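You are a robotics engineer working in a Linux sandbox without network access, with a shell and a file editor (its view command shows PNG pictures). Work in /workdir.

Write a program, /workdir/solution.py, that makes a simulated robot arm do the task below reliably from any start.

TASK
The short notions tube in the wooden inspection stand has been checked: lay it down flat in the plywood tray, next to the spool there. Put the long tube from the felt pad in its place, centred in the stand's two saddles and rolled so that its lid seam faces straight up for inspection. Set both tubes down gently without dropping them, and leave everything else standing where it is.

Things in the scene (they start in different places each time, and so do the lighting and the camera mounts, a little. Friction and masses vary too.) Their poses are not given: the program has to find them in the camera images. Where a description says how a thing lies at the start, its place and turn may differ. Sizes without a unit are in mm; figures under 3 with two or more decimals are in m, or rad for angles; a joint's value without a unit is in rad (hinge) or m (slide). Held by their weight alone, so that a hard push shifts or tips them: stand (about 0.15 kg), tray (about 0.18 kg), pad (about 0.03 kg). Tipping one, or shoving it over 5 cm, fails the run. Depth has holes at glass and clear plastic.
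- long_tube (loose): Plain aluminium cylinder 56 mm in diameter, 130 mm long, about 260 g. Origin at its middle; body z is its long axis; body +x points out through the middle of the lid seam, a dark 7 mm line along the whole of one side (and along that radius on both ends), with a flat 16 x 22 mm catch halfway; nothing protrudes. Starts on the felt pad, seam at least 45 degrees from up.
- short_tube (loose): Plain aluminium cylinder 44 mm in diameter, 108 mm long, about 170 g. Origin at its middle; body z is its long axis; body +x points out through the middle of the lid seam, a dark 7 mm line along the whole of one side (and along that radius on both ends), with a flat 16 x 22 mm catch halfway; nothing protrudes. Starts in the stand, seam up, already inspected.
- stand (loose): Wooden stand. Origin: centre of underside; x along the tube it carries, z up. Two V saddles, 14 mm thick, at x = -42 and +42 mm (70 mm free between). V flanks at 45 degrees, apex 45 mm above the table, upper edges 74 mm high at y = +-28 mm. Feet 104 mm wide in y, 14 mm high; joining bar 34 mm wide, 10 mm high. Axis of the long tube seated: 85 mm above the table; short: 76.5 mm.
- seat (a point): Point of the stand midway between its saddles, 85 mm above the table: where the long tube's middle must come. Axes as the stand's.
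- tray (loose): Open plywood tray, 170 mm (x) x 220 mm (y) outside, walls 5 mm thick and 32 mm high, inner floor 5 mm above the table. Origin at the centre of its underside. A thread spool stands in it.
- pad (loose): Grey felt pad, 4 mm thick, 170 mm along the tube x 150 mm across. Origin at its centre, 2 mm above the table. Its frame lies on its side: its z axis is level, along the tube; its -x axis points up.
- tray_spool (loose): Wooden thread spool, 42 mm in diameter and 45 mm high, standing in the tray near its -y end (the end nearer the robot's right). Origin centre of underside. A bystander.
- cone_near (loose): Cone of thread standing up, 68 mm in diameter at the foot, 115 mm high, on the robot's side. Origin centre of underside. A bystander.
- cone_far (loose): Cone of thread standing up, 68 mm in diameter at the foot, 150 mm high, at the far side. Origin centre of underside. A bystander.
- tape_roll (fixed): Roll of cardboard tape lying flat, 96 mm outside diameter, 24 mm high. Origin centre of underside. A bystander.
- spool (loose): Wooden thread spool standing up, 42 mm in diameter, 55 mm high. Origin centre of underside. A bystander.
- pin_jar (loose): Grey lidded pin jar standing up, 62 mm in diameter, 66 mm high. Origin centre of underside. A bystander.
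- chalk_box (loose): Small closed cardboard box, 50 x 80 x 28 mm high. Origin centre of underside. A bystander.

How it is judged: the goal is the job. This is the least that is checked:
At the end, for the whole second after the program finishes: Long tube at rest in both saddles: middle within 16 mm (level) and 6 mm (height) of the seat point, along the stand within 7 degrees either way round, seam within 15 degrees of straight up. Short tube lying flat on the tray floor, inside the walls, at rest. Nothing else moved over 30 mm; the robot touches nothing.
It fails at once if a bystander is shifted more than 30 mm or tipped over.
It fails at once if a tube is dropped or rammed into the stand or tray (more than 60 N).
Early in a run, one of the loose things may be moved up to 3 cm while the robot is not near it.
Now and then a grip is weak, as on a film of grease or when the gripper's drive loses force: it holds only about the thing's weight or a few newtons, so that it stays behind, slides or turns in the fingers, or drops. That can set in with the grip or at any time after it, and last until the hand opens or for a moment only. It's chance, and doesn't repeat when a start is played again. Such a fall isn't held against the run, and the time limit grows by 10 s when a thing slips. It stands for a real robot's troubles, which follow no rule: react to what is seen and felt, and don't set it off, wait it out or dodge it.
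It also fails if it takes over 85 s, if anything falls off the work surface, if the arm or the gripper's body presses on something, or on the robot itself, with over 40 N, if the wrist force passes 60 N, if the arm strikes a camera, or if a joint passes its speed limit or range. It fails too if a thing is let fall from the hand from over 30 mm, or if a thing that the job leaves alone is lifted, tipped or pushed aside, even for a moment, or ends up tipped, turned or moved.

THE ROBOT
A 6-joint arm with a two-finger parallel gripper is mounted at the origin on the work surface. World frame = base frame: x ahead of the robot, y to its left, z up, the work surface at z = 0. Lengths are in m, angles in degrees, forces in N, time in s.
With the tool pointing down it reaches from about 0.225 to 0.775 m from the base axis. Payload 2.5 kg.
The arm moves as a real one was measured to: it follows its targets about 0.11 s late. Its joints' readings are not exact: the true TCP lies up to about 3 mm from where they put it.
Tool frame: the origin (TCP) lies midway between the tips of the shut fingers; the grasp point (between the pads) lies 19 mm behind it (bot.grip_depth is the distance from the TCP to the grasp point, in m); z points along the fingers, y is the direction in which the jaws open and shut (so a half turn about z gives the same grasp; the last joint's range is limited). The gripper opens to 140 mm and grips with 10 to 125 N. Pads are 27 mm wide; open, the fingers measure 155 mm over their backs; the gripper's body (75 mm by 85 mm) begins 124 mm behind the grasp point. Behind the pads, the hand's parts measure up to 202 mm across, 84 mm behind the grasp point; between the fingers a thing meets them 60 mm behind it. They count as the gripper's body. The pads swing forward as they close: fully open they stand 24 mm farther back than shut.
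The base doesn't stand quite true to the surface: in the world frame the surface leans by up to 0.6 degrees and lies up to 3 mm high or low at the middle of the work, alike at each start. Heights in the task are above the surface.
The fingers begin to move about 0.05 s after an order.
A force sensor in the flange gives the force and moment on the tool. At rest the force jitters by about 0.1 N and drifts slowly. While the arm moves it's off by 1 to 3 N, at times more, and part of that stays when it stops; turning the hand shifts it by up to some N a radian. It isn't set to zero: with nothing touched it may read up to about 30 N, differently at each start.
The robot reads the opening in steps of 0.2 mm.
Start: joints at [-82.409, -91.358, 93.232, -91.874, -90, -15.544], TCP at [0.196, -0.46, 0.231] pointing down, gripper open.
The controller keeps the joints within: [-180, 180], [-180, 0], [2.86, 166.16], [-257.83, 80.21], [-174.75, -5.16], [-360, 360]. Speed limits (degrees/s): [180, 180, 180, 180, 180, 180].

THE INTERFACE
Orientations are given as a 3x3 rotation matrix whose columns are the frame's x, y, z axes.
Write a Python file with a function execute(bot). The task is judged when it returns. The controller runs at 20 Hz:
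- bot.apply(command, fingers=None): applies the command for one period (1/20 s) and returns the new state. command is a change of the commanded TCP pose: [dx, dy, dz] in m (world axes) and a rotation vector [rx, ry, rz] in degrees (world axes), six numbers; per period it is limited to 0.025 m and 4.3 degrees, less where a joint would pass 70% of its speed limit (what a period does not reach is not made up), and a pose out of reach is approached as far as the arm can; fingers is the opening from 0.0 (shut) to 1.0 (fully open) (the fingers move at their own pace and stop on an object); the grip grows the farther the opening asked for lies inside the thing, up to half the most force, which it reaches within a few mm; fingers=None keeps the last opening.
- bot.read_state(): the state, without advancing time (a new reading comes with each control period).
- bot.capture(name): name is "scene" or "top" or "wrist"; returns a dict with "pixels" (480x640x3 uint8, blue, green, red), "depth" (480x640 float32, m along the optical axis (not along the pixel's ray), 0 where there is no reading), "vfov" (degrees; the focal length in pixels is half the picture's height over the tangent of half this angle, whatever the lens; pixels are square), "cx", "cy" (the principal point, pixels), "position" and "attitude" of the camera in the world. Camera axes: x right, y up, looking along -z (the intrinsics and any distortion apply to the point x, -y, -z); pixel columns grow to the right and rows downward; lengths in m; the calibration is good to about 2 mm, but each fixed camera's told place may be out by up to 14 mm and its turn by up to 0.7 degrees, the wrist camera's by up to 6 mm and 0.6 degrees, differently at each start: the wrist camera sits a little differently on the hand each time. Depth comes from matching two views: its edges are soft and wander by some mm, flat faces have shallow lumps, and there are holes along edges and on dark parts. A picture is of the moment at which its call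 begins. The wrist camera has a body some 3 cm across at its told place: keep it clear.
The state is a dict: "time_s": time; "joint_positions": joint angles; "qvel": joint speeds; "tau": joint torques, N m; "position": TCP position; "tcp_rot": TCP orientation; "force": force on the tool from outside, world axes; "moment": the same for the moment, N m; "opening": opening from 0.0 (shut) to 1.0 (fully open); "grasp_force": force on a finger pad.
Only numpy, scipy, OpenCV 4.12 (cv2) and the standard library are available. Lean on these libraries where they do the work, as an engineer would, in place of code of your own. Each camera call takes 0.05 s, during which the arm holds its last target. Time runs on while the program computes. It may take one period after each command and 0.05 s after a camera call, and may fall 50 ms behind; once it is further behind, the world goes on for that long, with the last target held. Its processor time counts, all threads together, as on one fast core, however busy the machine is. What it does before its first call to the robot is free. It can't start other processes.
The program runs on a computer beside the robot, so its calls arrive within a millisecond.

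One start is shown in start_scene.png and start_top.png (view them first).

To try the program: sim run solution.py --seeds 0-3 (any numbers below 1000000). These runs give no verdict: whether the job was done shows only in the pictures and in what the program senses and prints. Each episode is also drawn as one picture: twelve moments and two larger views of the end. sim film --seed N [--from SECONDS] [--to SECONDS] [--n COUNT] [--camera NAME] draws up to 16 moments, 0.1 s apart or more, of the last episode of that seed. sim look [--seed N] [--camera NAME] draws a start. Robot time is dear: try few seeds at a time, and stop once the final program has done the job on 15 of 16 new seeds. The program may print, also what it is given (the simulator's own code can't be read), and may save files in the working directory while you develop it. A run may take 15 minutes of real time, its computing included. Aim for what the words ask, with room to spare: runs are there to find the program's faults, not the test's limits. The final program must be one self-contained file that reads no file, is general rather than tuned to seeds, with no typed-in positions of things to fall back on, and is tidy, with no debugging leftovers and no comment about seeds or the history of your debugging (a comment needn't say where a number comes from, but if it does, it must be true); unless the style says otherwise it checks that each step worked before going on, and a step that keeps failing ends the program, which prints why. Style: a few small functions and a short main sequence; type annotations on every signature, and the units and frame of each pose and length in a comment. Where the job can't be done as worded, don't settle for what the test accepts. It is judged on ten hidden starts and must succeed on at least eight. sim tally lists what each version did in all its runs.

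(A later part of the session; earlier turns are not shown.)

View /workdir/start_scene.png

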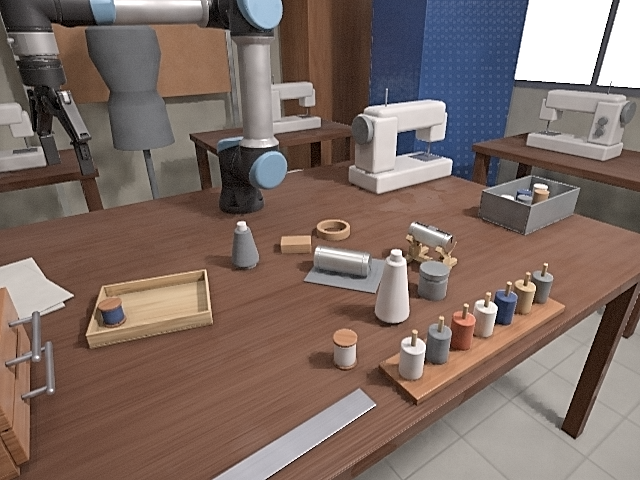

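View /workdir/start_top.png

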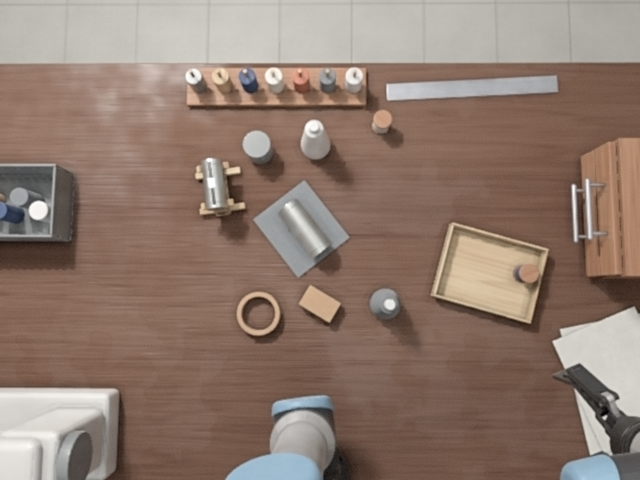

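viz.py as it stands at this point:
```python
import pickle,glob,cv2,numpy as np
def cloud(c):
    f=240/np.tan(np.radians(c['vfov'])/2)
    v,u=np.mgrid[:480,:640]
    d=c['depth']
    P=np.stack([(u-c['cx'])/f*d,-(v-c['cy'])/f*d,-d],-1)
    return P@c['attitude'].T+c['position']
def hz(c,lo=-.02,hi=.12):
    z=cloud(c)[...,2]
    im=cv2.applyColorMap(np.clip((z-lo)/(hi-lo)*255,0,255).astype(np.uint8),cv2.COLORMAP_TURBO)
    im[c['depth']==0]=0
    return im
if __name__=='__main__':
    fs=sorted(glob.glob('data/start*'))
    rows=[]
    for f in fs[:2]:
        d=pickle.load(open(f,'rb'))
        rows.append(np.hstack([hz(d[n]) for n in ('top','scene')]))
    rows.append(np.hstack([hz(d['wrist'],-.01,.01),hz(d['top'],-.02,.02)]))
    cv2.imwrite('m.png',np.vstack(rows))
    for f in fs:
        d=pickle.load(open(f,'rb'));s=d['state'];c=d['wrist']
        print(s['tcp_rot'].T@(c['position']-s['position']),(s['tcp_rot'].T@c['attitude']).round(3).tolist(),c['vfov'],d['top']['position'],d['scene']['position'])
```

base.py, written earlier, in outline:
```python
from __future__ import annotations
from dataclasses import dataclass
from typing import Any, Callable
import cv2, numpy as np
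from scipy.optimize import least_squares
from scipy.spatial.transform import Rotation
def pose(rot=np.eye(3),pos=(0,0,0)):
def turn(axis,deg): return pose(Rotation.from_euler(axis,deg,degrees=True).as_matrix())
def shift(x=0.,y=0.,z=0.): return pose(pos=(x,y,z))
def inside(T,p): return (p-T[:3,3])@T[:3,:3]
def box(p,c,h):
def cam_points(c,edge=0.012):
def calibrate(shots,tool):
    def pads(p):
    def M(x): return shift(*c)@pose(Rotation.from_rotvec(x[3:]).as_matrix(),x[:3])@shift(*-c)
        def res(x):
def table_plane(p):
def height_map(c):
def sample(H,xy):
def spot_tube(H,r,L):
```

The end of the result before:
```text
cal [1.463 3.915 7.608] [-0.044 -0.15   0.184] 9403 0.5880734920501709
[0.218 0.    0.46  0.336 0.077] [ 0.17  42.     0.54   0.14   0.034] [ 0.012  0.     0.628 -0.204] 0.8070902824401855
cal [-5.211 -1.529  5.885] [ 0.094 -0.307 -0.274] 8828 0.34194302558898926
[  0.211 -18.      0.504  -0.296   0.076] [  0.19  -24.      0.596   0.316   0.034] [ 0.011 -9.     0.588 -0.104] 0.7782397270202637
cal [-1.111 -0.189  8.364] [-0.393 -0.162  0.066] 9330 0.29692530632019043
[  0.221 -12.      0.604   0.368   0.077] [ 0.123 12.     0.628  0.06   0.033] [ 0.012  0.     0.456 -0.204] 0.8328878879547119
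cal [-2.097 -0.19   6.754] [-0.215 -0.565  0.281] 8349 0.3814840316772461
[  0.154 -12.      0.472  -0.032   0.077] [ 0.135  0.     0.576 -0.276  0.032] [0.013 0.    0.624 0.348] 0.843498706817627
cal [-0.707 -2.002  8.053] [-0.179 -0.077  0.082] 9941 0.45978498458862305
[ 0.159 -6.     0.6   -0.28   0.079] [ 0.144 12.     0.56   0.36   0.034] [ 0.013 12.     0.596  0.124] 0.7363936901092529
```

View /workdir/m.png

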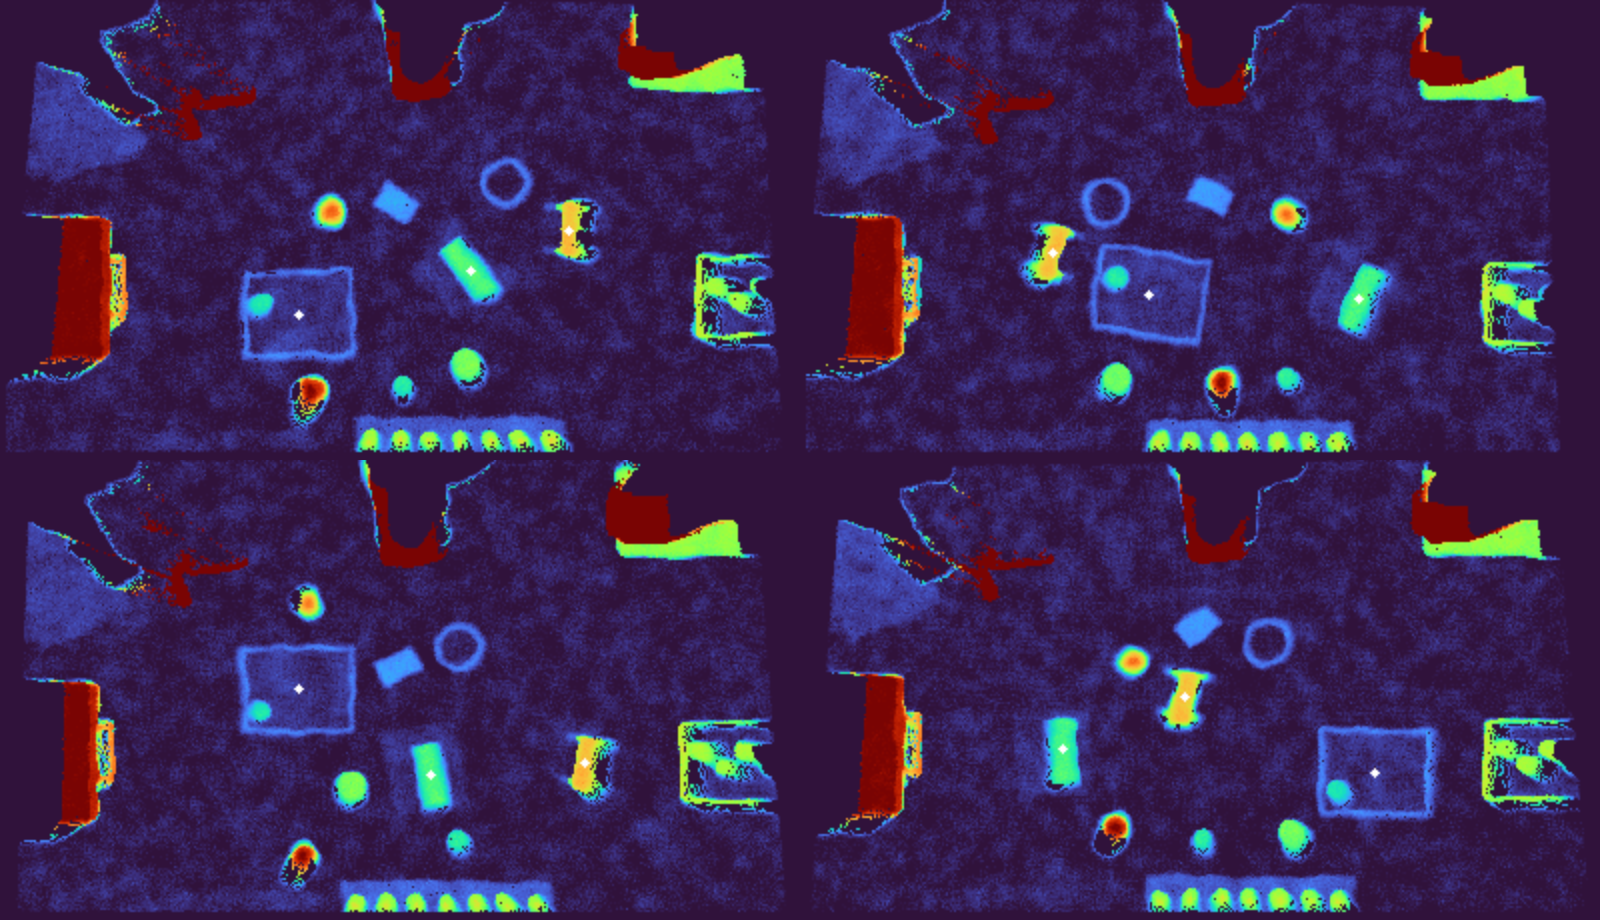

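```bash
cd /workdir; cat base.py > look.py; cat >> look.py <<'E'
import pickle,time
def az(T): return np.degrees(np.arctan2(T[1,3],T[0,3]))
def between(A,B,s):
    a,b=turn('z',-az(A))@A,turn('z',-az(B))@B
    rv=Rotation.from_matrix(b[:3,:3]@a[:3,:3].T).as_rotvec()
    return turn('z',az(A)+s*(az(B)-az(A)))@pose(Rotation.from_rotvec(rv*s).as_matrix()@a[:3,:3],a[:3,3]+s*(b[:3,3]-a[:3,3]))
def delta(A,B): return np.r_[B[:3,3]-A[:3,3],Rotation.from_matrix(B[:3,:3]@A[:3,:3].T).as_rotvec(degrees=True)]
def execute(bot):
    rec=[];log=[]
    def now():
        s=bot.read_state();return pose(s['tcp_rot'],s['position'])
    def snap(tag,n='wrist'):
        c=bot.capture(n);c['tool']=now();c['tag']=tag;rec.append(c);return c
    cmd=now()
    def go(B,f=None):
        nonlocal cmd
        A=cmd;d=delta(A,B)
        n=int(max(np.linalg.norm(d[:3])/.02,np.linalg.norm(d[3:])/3.8))+1
        v=np.convolve(np.ones(n),np.hanning(9)[1:-1]);S=np.cumsum(v)/v.sum()
        for s in list(S)+[1]*8:
            T=between(A,B,s);st=bot.apply(delta(cmd,T),f);cmd=T;log.append((st,cmd))
        print(round(st['time_s'],2),delta(now(),B).round(4),st['joint_positions'].round(),st['force'].round(2))
    snap('start');snap('start');snap('start')
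    H,p=height_map(snap('top','top'))
    a,b,c=spot_tube(H,.022,.108),spot_tube(H,.028,.13),spot_tray(H)
    def F(o): return shift(o[2],o[3],0)@turn('z',o[1])
    go(F(a)@shift(-.045,0,.21)@turn('y',160));snap('short')
    go(F(b)@shift(-.075,0,.19)@turn('y',160));snap('long')
    go(F(b)@shift(-.11,0,.19)@turn('y',150));snap('long2')
    go(F(c)@shift(0,0,.21)@turn('y',180),.5);snap('tray')
    pickle.dump((rec,log,(a,b,c)),open(f'/workdir/data/look_{abs(int(a[2]*1e3))}_{abs(int(a[3]*1e3))}.pkl','wb'))
E
sim run look.py --seeds 1-3; ls data
```

```text
seed 1: ran (8.72 s, 0.47 s of it while the program computed)
  peaks (forces smoothed over 0.04 s; joint_speed as a share of its limit): {'wrist_N': 2.77, 'joint_speed': 0.7}
  printed:
    3.48 [ 0.     -0.      0.     -9.4233  1.4642 54.0179] [  36.  -89.   98. -106. -107.  -83.] [-7.88  2.05 -6.3 ]
    4.92 [ 1.90000e-03 -8.40000e-03 -6.00000e-04 -7.45890e+00 -5.97830e+00
      5.56157e+01] [  -9. -106.  118. -119.  -83. -173.] [-10.88  -3.1   -5.99]
    5.83 [ 1.90000e-03 -8.40000e-03 -6.00000e-04 -1.45264e+01 -1.23427e+01
      5.31117e+01] [ -23. -118.  129. -121.  -71. -183.] [-11.    -4.1   -7.06]
    7.38 [ 1.90000e-03 -8.40000e-03 -6.00000e-04  1.00513e+01  5.47300e-01
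      5.55205e+01] [ -24.  -68.   70.  -91. -100. -149.] [-8.03  1.88 -4.45]
seed 2: ran (9.36 s, 0.46 s of it while the program computed)
  peaks (forces smoothed over 0.04 s; joint_speed as a share of its limit): {'wrist_N': 2.29, 'joint_speed': 0.35}
  printed:
    3.11 [  0.       0.      -0.     -11.2381   5.2625  69.8329] [  -2.  -85.   95. -111. -104.  -94.] [ -4.42  -0.8  -14.76]
    4.96 [  0.       0.      -0.     -11.2374   5.2613  69.8317] [ -55.  -97.  111. -122.  -90. -145.] [ -3.57  -0.36 -14.6 ]
    5.86 [  0.       0.      -0.     -22.5904   8.95    66.6342] [ -65. -108.  125. -131.  -80. -152.] [ -4.26  -0.68 -14.17]
    8.01 [ 0.      0.     -0.     12.3628 -1.0608 69.83  ] [ 12. -82.  85. -84. -97. -86.] [ -4.06  -0.74 -13.8 ]
seed 3: ran (8.95 s, 0.5 s of it while the program computed)
  peaks (forces smoothed over 0.04 s; joint_speed as a share of its limit): {'wrist_N': 2.84, 'joint_speed': 0.42}
  printed:
    3.7 [-4.00000e-04  1.60000e-03 -0.00000e+00 -5.64750e+00  1.22550e+00
      3.27745e+01] [  31.  -72.   80. -107. -106. -105.] [ 2.12 -3.82  0.21]
    5.3 [-4.00000e-04  1.60000e-03 -0.00000e+00 -5.65830e+00 -1.17800e+00
      3.27777e+01] [ -11.  -96.  112. -124.  -88. -169.] [ 3.4  -3.3  -0.27]
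    6.2 [-4.00000e-04  1.60000e-03 -0.00000e+00 -1.11396e+01 -2.34210e+00
      3.12744e+01] [ -17. -108.  126. -136.  -82. -172.] [ 3.32 -3.08  0.11]
    7.6 [-4.00000e-04  1.60000e-03 -0.00000e+00  5.77800e+00  2.52000e-02
      3.27746e+01] [ -36.  -92.   97.  -98.  -95. -183.] [ 2.27 -3.57  0.15]
seed 1 drawn, picture: /workdir/pics/film_9_1.png
seed 2 drawn, picture: /workdir/pics/film_9_2.png
seed 3 drawn, picture: /workdir/pics/film_9_3.png
3 run
look_456_336.pkl
look_604_367.pkl
look_628_16.pkl
start_1799214291.01.pkl
start_1799214295.82.pkl
start_1799214295.85.pkl
start_1799214295.89.pkl
start_1799214299.47.pkl
```

```bash
cd /workdir; rm data/look*; python3 - <<'E'
s=open('look.py').read()
s=s.replace("def execute(bot):",'''def joints(T):
    z=T[:3,2];w=T[:3,3]-0.3438*z
    pan=np.arctan2(w[1],w[0])-np.arcsin(min(1,.134/np.hypot(*w[:2])))
    out=np.array([np.cos(pan),np.sin(pan),0]);n=np.cross(UP,out)
    a=np.cross(z,n);a/=np.linalg.norm(a)
    e=w-.1*a;r,h=e@out,e[2]-.163
    el=np.arccos(np.clip((r*r+h*h-.425**2-.392**2)/(2*.425*.392),-1,1))
    lift=-np.arctan2(h,r)-np.arctan2(.392*np.sin(el),.425+.392*np.cos(el))
    w1=-np.arctan2(a[2],a@out)-np.pi/2-lift-el
    w2=-np.arccos(z@n)
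    w3=np.arctan2(-a@T[:3,1],a@T[:3,0])
    return np.degrees([pan,lift,el,w1,w2,w3])
def execute(bot):''')
s=s.replace('''A=cmd;d=delta(A,B)
        n=int(max(np.linalg.norm(d[:3])/.02,np.linalg.norm(d[3:])/3.8))+1
        v=np.convolve(np.ones(n),np.hanning(9)[1:-1]);S=np.cumsum(v)/v.sum()''','''A=cmd;g=np.linspace(0,1,13);W=[between(A,B,s) for s in g]
        d=np.array([delta(a,b) for a,b in zip(W,W[1:])]);q=np.abs(np.diff(np.unwrap([joints(w) for w in W],period=360,axis=0),axis=0)).max(1)
        t=np.r_[0,np.cumsum(np.max([np.linalg.norm(d[:,:3],axis=1)/.022,np.linalg.norm(d[:,3:],axis=1)/4,q/5.2],0))]
        v=np.convolve(np.ones(int(t[-1])+1),np.hanning(9)[1:-1]);S=np.interp(np.cumsum(v)/v.sum()*t[-1],t,g)''')
s=s.replace("st['force'].round(2))","joints(now()).round(),st['force'].round(2))")
open('look.py','w').write(s)
E
sim run look.py --seeds 1-4; python3 -c "
from viz import *
rows=[]
for f in sorted(glob.glob('data/look*')):
    rec,log,o=pickle.load(open(f,'rb'))
    rows.append(np.hstack([c['pixels'] for c in rec[4:7]]))
cv2.imwrite('m.png',np.vstack(rows))
cv2.imwrite('m2.png',np.vstack([np.hstack([hz(c) for c in rec[4:6]]),np.hstack([hz(rec[7]),rec[7]['pixels']])]))
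"
```

View /workdir/m.png

View /workdir/m2.png

```text
seed 1: ran (9.87 s, 0.47 s of it while the program computed)
  peaks (forces smoothed over 0.04 s; joint_speed as a share of its limit): {'wrist_N': 2.57, 'joint_speed': 0.56}
  printed:
    4.42 [ 0.      0.      0.      0.0009 -0.0002  0.0022] [  33.  -95.  107. -118. -102. -143.] [  33.  -95.  107. -118. -102. -143.] [-10.68  -4.67  -6.81]
    6.12 [-0.      0.      0.      0.0002  0.0003  0.0031] [ -18. -105.  116. -112.  -73. -239.] [ -18. -105.  116. -112.  -73.  121.] [-7.77 -9.66 -6.7 ]
    7.03 [-0.      0.     -0.      0.0017  0.0008  0.0027] [ -32. -115.  126. -110.  -61. -252.] [ -32. -115.  126. -110.  -61.  108.] [-7.52 -9.71 -7.79]
    8.53 [-0.     -0.      0.     -0.0012  0.0002 -0.0018] [ -30.  -69.   70.  -91.  -90. -210.] [-30. -69.  70. -91. -90. 150.] [-9.72 -4.93 -4.11]
seed 2: ran (10.42 s, 0.57 s of it while the program computed)
  peaks (forces smoothed over 0.04 s; joint_speed as a share of its limit): {'wrist_N': 2.47, 'joint_speed': 0.38}
  printed:
    4.38 [ 0.      0.     -0.     -0.0009 -0.0006  0.0021] [  -8.  -92.  105. -123.  -93. -171.] [  -8.  -92.  105. -123.  -93. -171.] [ -4.79  -3.56 -13.45]
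    6.12 [ 0.      0.     -0.     -0.0005 -0.      0.0019] [ -65.  -98.  112. -118.  -76. -225.] [ -65.  -98.  112. -118.  -76.  135.] [ -4.94  -2.91 -13.87]
    7.03 [ 0.      0.     -0.     -0.0001 -0.0024  0.0028] [ -75. -108.  124. -123.  -65. -233.] [ -75. -108.  124. -123.  -65.  127.] [ -4.18  -2.99 -14.7 ]
    9.07 [ 0.     -0.     -0.     -0.0006  0.0008 -0.002 ] [   6.  -91.   96.  -95.  -90. -162.] [   6.  -91.   96.  -95.  -90. -162.] [ -4.2   -3.88 -13.25]
seed 3: ran (9.69 s, 0.69 s of it while the program computed)
  peaks (forces smoothed over 0.04 s; joint_speed as a share of its limit): {'wrist_N': 2.58, 'joint_speed': 0.48}
  printed:
    4.54 [ 0.     -0.      0.     -0.0012  0.0003  0.0008] [  29.  -76.   86. -115. -103. -141.] [  29.  -76.   86. -115. -103. -141.] [ 2.55 -3.64  0.66]
    6.09 [ 0.      0.      0.     -0.0003  0.      0.0039] [ -15.  -97.  112. -123.  -81. -206.] [ -15.  -97.  112. -123.  -81.  154.] [ 4.2  -2.91  0.22]
    6.99 [ 0.      0.     -0.      0.0005 -0.      0.0003] [ -22. -109.  127. -133.  -74. -210.] [ -22. -109.  127. -133.  -74.  150.] [ 4.01 -3.35  0.63]
    8.34 [ 0.     -0.      0.     -0.0013  0.0013 -0.0004] [ -40.  -91.   96.  -95.  -90. -220.] [-40. -91.  96. -95. -90. 140.] [ 3.75 -3.61 -0.24]
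seed 4: ran (10.28 s, 0.48 s of it while the program computed)
  peaks (forces smoothed over 0.04 s; joint_speed as a share of its limit): {'wrist_N': 2.59, 'joint_speed': 0.38}
  printed:
    4.33 [ 0.      0.     -0.     -0.0004  0.0001  0.0017] [ -26. -118.  124. -115.  -85. -193.] [ -26. -118.  124. -115.  -85.  167.] [-7.42  6.92 -3.68]
    5.73 [ 0.      0.      0.     -0.0014 -0.002   0.0021] [ -51.  -92.  107. -117.  -74. -230.] [ -51.  -92.  107. -117.  -74.  130.] [-8.47  7.05 -4.03]
    6.63 [ 0.      0.     -0.      0.0008 -0.0024  0.0026] [ -62. -101.  119. -123.  -64. -238.] [ -62. -101.  119. -123.  -64.  122.] [-9.25  5.69 -3.53]
    8.93 [ 0.      0.      0.     -0.0001 -0.0013 -0.0013] [  18.  -60.   57.  -87.  -90. -159.] [  18.  -60.   57.  -87.  -90. -159.] [-7.45  5.78 -3.38]
seed 1 drawn, picture: /workdir/pics/film_13_1.png
seed 2 drawn, picture: /workdir/pics/film_13_2.png
seed 3 drawn, picture: /workdir/pics/film_13_3.png
seed 4 drawn, picture: /workdir/pics/film_13_4.png
4 run
```

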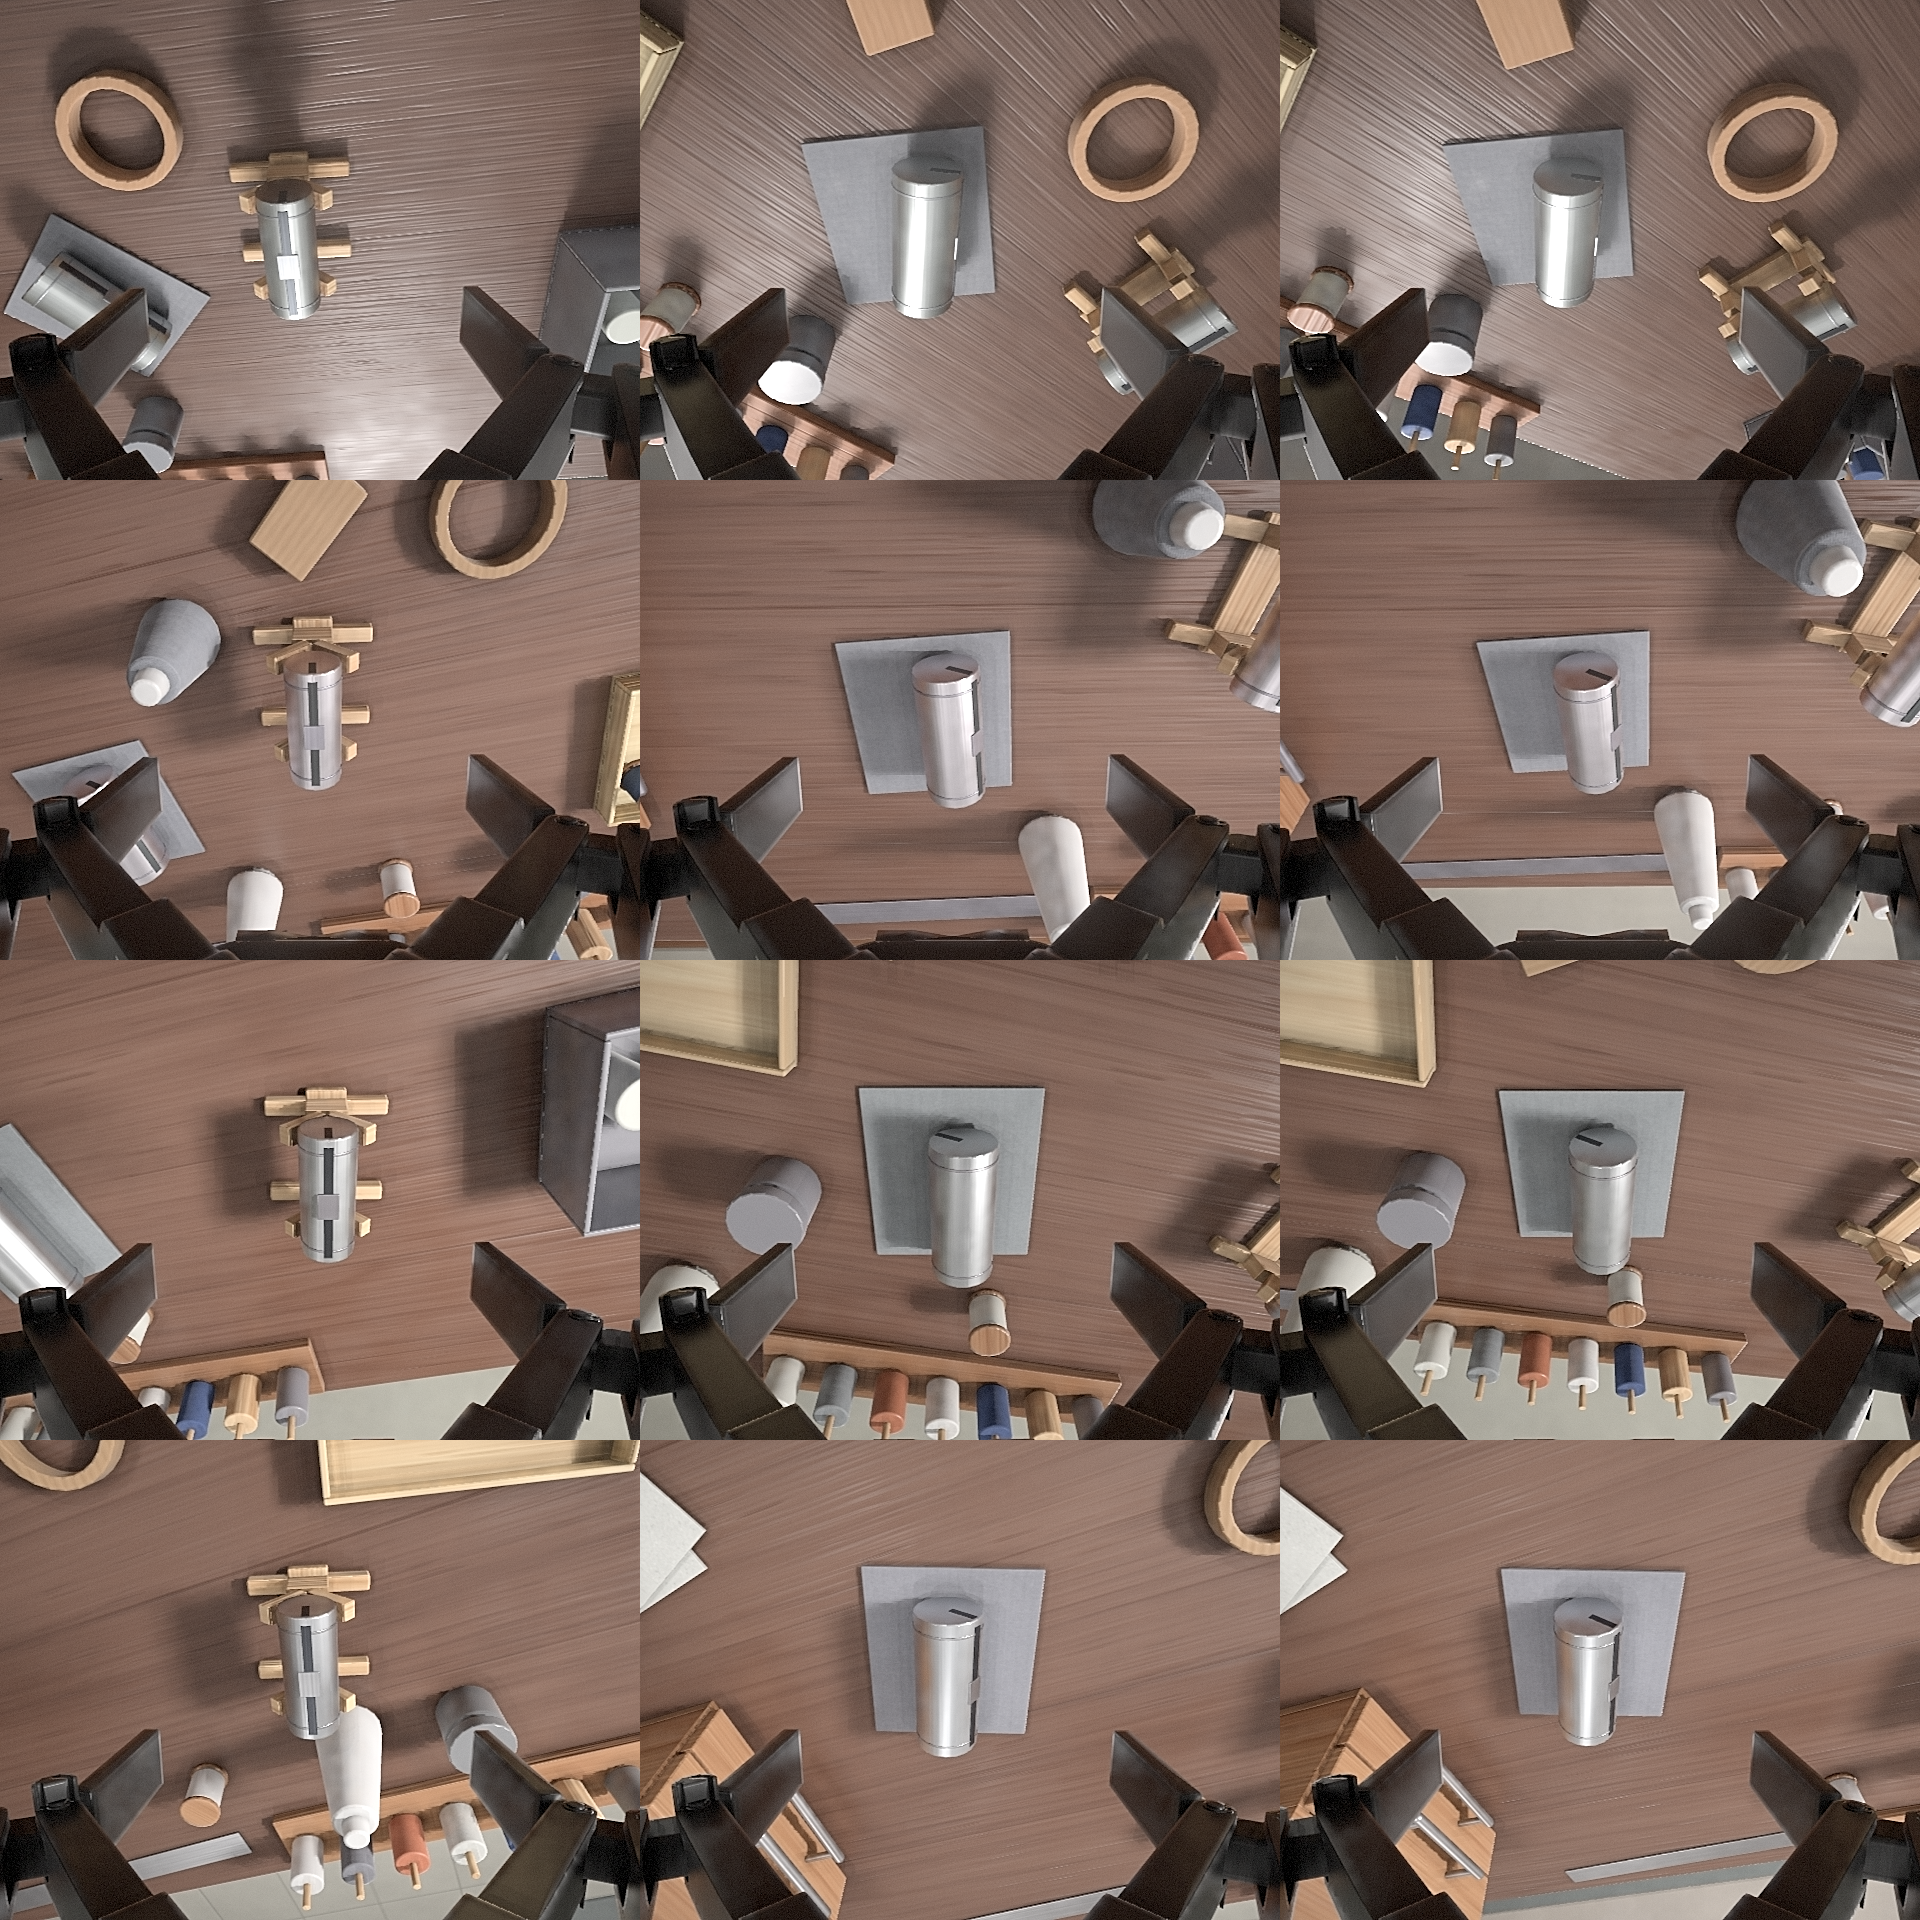

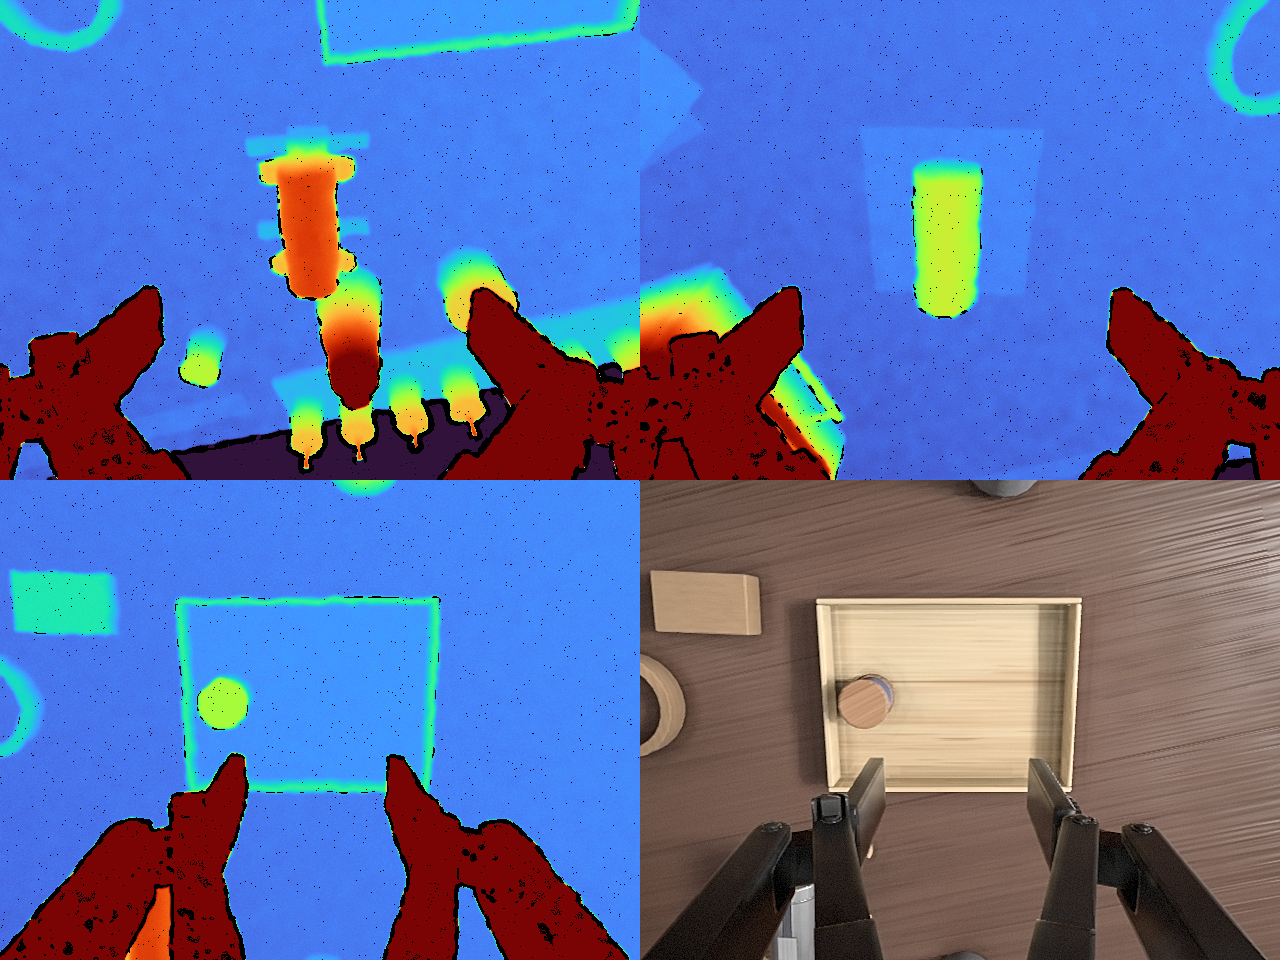

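```bash
cd /workdir; cat > t2.py <<'E'
from base import *
import pickle,glob,time
np.set_printoptions(precision=2,suppress=True,linewidth=170)
def calib(shots,tool):
    told=np.linalg.inv(tool)@pose(shots[0]['attitude'],shots[0]['position'])
    p=np.vstack([cam_points(c,0.006) for c in shots])@told[:3,:3].T+told[:3,3]
    out=[]
    for sg in(1,-1):
        q=p*(1,sg,1)
        near=q[(np.abs(q[:,1]-.070)<.01)&(q[:,2]>-.08)&(q[:,2]<-.04)&(np.abs(q[:,0])<.025)]
        x0=np.percentile(near[:,0],95)
        y=np.median(near[(near[:,0]>x0-.010)&(near[:,0]<x0-.003),1])
        x=np.median(near[(near[:,1]>y+.0015)&(near[:,1]<y+.005)&(near[:,0]>x0-.003),0])
        r=q[(q[:,1]>y+.001)&(q[:,1]<y+.005)&(q[:,0]>x-.005)&(q[:,0]<x-.001)&(np.abs(q[:,2]+.09)<.009)]
        out.append((x,y*sg,np.median(r[:,2])))
    out=np.array(out)
    return told,out
def cyl(q,r,L):
    a=np.stack([np.abs(q[:,0]),np.hypot(q[:,1],q[:,2])],1)
    return box(a,0,(L/2,r))
def nudge(T,x): return T@pose(Rotation.from_rotvec([0,x[3],x[4]]).as_matrix(),x[:3])
def fit_tube(p,T,r,L):
    for gate in(.015,.006,.003):
        q=p[np.abs(cyl(inside(T,p),r,L))<gate];q=q[::max(1,len(q)//1500)]
        T=nudge(T,least_squares(lambda x:cyl(inside(nudge(T,x),q),r,L),np.zeros(5),loss='soft_l1',f_scale=gate/5,x_scale=[.001]*3+[.02]*2).x)
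    return T,np.std(cyl(inside(T,q),r,L))
if __name__=='__main__':
  ims=[]
  for f in sorted(glob.glob('data/look*')):
    rec,log,(a,b,c)=pickle.load(open(f,'rb'))
    print(f)
    for k in (0,1,2,4,5): print('  ',(calib([rec[k]],rec[k]['tool'])[1]*1000).ravel())
    told,o=calib(rec[:3],rec[0]['tool'])
    M=shift(*((.0135,0,-.0895)-o.mean(0)))@told
    def world(c): T=c['tool']@M;return cam_points(c)@T[:3,:3].T+T[:3,3]
    for k in (0,4,5,6,7):
        p=world(rec[k]);co=table_plane(p);print(rec[k]['tag'],np.degrees(co[:2]),(co@[.5,0,1])*1000)
    for k,g,r,L in((4,a,.022,.108),(5,b,.028,.13),(6,b,.028,.13)):
        p=world(rec[k]);co=table_plane(p);p=p[(p[:,2]>g[4]-.018)&(np.hypot(*(p[:,:2]-g[2:4]).T)<.1)]
        t=time.time();T,e=fit_tube(p,shift(*g[2:5])@turn('z',g[1]),r,L)
        print('tube',T[:3,3]*1000,(T[2,3]-co@[*T[:2,3],1])*1000,np.degrees(np.arctan2(T[1,0],T[0,0])),np.degrees(T[2,0]),e*1000,time.time()-t)
        if k==4:
            q=inside(T,world(rec[k]))*1000;q=q[(np.abs(q[:,:2])<80).all(1)]
            im=np.full((500,1920,3),255,np.uint8)
            for g in range(0,1920,40): im[:,g]=(255,220,220)
            for g in range(0,500,40): im[g]=(255,220,220)
            def put(a,b):
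                a=a.astype(int);b=b.astype(int);k=(a>=0)&(a<1920)&(b>=0)&(b<500); im[b[k],a[k]]=(0,0,0)
            q[:,2]+=76.5
            put(q[:,1]*4+320,440-q[:,2]*4);put(q[:,0]*4+960,440-q[:,2]*4);k=q[:,2]>5;put(q[k,0]*4+1600,240-q[k,1]*4)
            ims.append(im)
  cv2.imwrite('m.png',np.vstack(ims[:2]))
E
python3 t2.py
```

View /workdir/m.png

```text
data/look_456_336.pkl
   [ 12.46  66.13 -91.42  11.53 -73.89 -90.56]
   [ 12.42  66.29 -92.13  11.55 -73.93 -91.5 ]
   [ 12.45  66.13 -92.24  11.72 -73.97 -91.52]
   [ 12.36  66.27 -93.51  11.44 -73.95 -90.72]
   [ 12.27  66.25 -92.3   11.66 -73.86 -91.48]
start [-0.32  0.39] -0.8152308177443546
short [-0.08  0.01] 1.9519242489871198
long [0.03 0.09] -0.3938728503723642
long2 [0.04 0.05] -0.34392469217746857
tray [-0.12  0.11] -1.9220003772387224
tube [466.86 318.98  78.59] 76.55707806730813 -2.5748883404568317 0.20893433014682647 0.8270454935988777 0.044182538986206055
tube [545.51 116.36  31.57] 31.757022332858874 38.24195098274549 0.1245917308337571 0.704627237138518 0.0255279541015625
tube [545.27 116.01  31.58] 31.78070082266541 37.86158245700118 -0.06701687627179824 0.6750044973763591 0.036168575286865234
data/look_472_36.pkl
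   [ 16.33  70.23 -89.32  15.18 -69.73 -85.95]
   [ 16.28  70.05 -88.41  15.26 -69.86 -86.81]
   [ 16.15  70.15 -87.59  15.38 -69.95 -89.82]
   [ 16.27  70.03 -89.29  15.19 -69.9  -89.17]
   [ 16.3   70.09 -89.07  15.07 -70.02 -88.3 ]
start [-0.37  0.39] -4.434951501280334
short [-0.19 -0.1 ] -3.7975581359045796
long [-0.14 -0.08] -6.037458530794577
long2 [-0.16 -0.16] -6.213269897869549
tray [-0.01  0.2 ] -3.6147164794611215
tube [484.59 -39.06  72.95] 76.62606060375063 -10.636218078001502 0.06028524872201021 0.8727996573588906 0.0418705940246582
tube [ 594.81 -278.91   25.89] 31.806209533261285 4.163546620078553 -0.3109459592504689 0.7453465251834769 0.02675795555114746
tube [ 595.48 -278.77   26.37] 32.067513353773755 4.757594195980377 -0.138843316001836 0.7496568069004075 0.023608684539794922
data/look_604_367.pkl
   [ 14.56  70.2  -91.97  14.56 -69.79 -93.  ]
   [ 14.61  70.31 -91.93  14.62 -69.73 -93.07]
   [ 14.67  70.08 -92.11  14.52 -69.71 -93.19]
   [ 14.58  70.24 -92.45  14.36 -69.71 -92.36]
   [ 14.53  70.13 -91.9   14.47 -69.74 -92.58]
start [-0.21  0.43] 1.0156514152254466
short [-0.11 -0.06] 2.9481975554660087
long [-0.04 -0.09] 0.12471274613860026
long2 [-0.09 -0.13] 0.2831663955098563
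tray [-0.18 -0.03] -1.3087949019607723
tube [603.41 378.54  78.66] 76.29150741418431 -11.854354441214797 -0.030237440470864182 0.8114696911963816 0.028674602508544922
tube [627.88  67.27  31.48] 31.55745142665854 11.908710139322851 -0.11142351257198599 0.6487159317086818 0.029240846633911133
tube [627.72  66.95  31.54] 31.594333873193914 11.773744526470104 -0.1824041014022747 0.6447762585867503 0.023207664489746094
data/look_628_16.pkl
   [  9.98  70.98 -91.79  10.58 -68.65 -91.41]
   [  9.95  71.1  -91.75  10.7  -68.92 -95.14]
   [ 10.08  71.1  -91.72  10.55 -68.83 -92.01]
   [  9.78  70.94 -91.65  10.69 -68.71 -91.39]
   [  9.96  71.08 -92.94  10.68 -68.72 -93.78]
start [-0.61  0.08] -5.847736958823646
short [-0.18  0.48] -1.8815169850197102
long [-0.3   0.48] -1.2317748267106
long2 [-0.32  0.46] -1.3910504548833964
tray [-0.17  0.53] -2.459786293185354
tube [620.25  13.7   74.11] 76.25340997230691 -14.389534041222795 -0.2533034387166634 0.8189897760926587 0.039642333984375
tube [ 471.13 -383.18   27.2 ] 31.497769678540358 -18.954091402093546 -0.3443430301390955 0.7300843443538371 0.03331470489501953
tube [ 471.22 -382.8    27.2 ] 31.516303169288758 -18.67442544404185 -0.36342724340740307 0.7330012210624011 0.0303189754486084
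```

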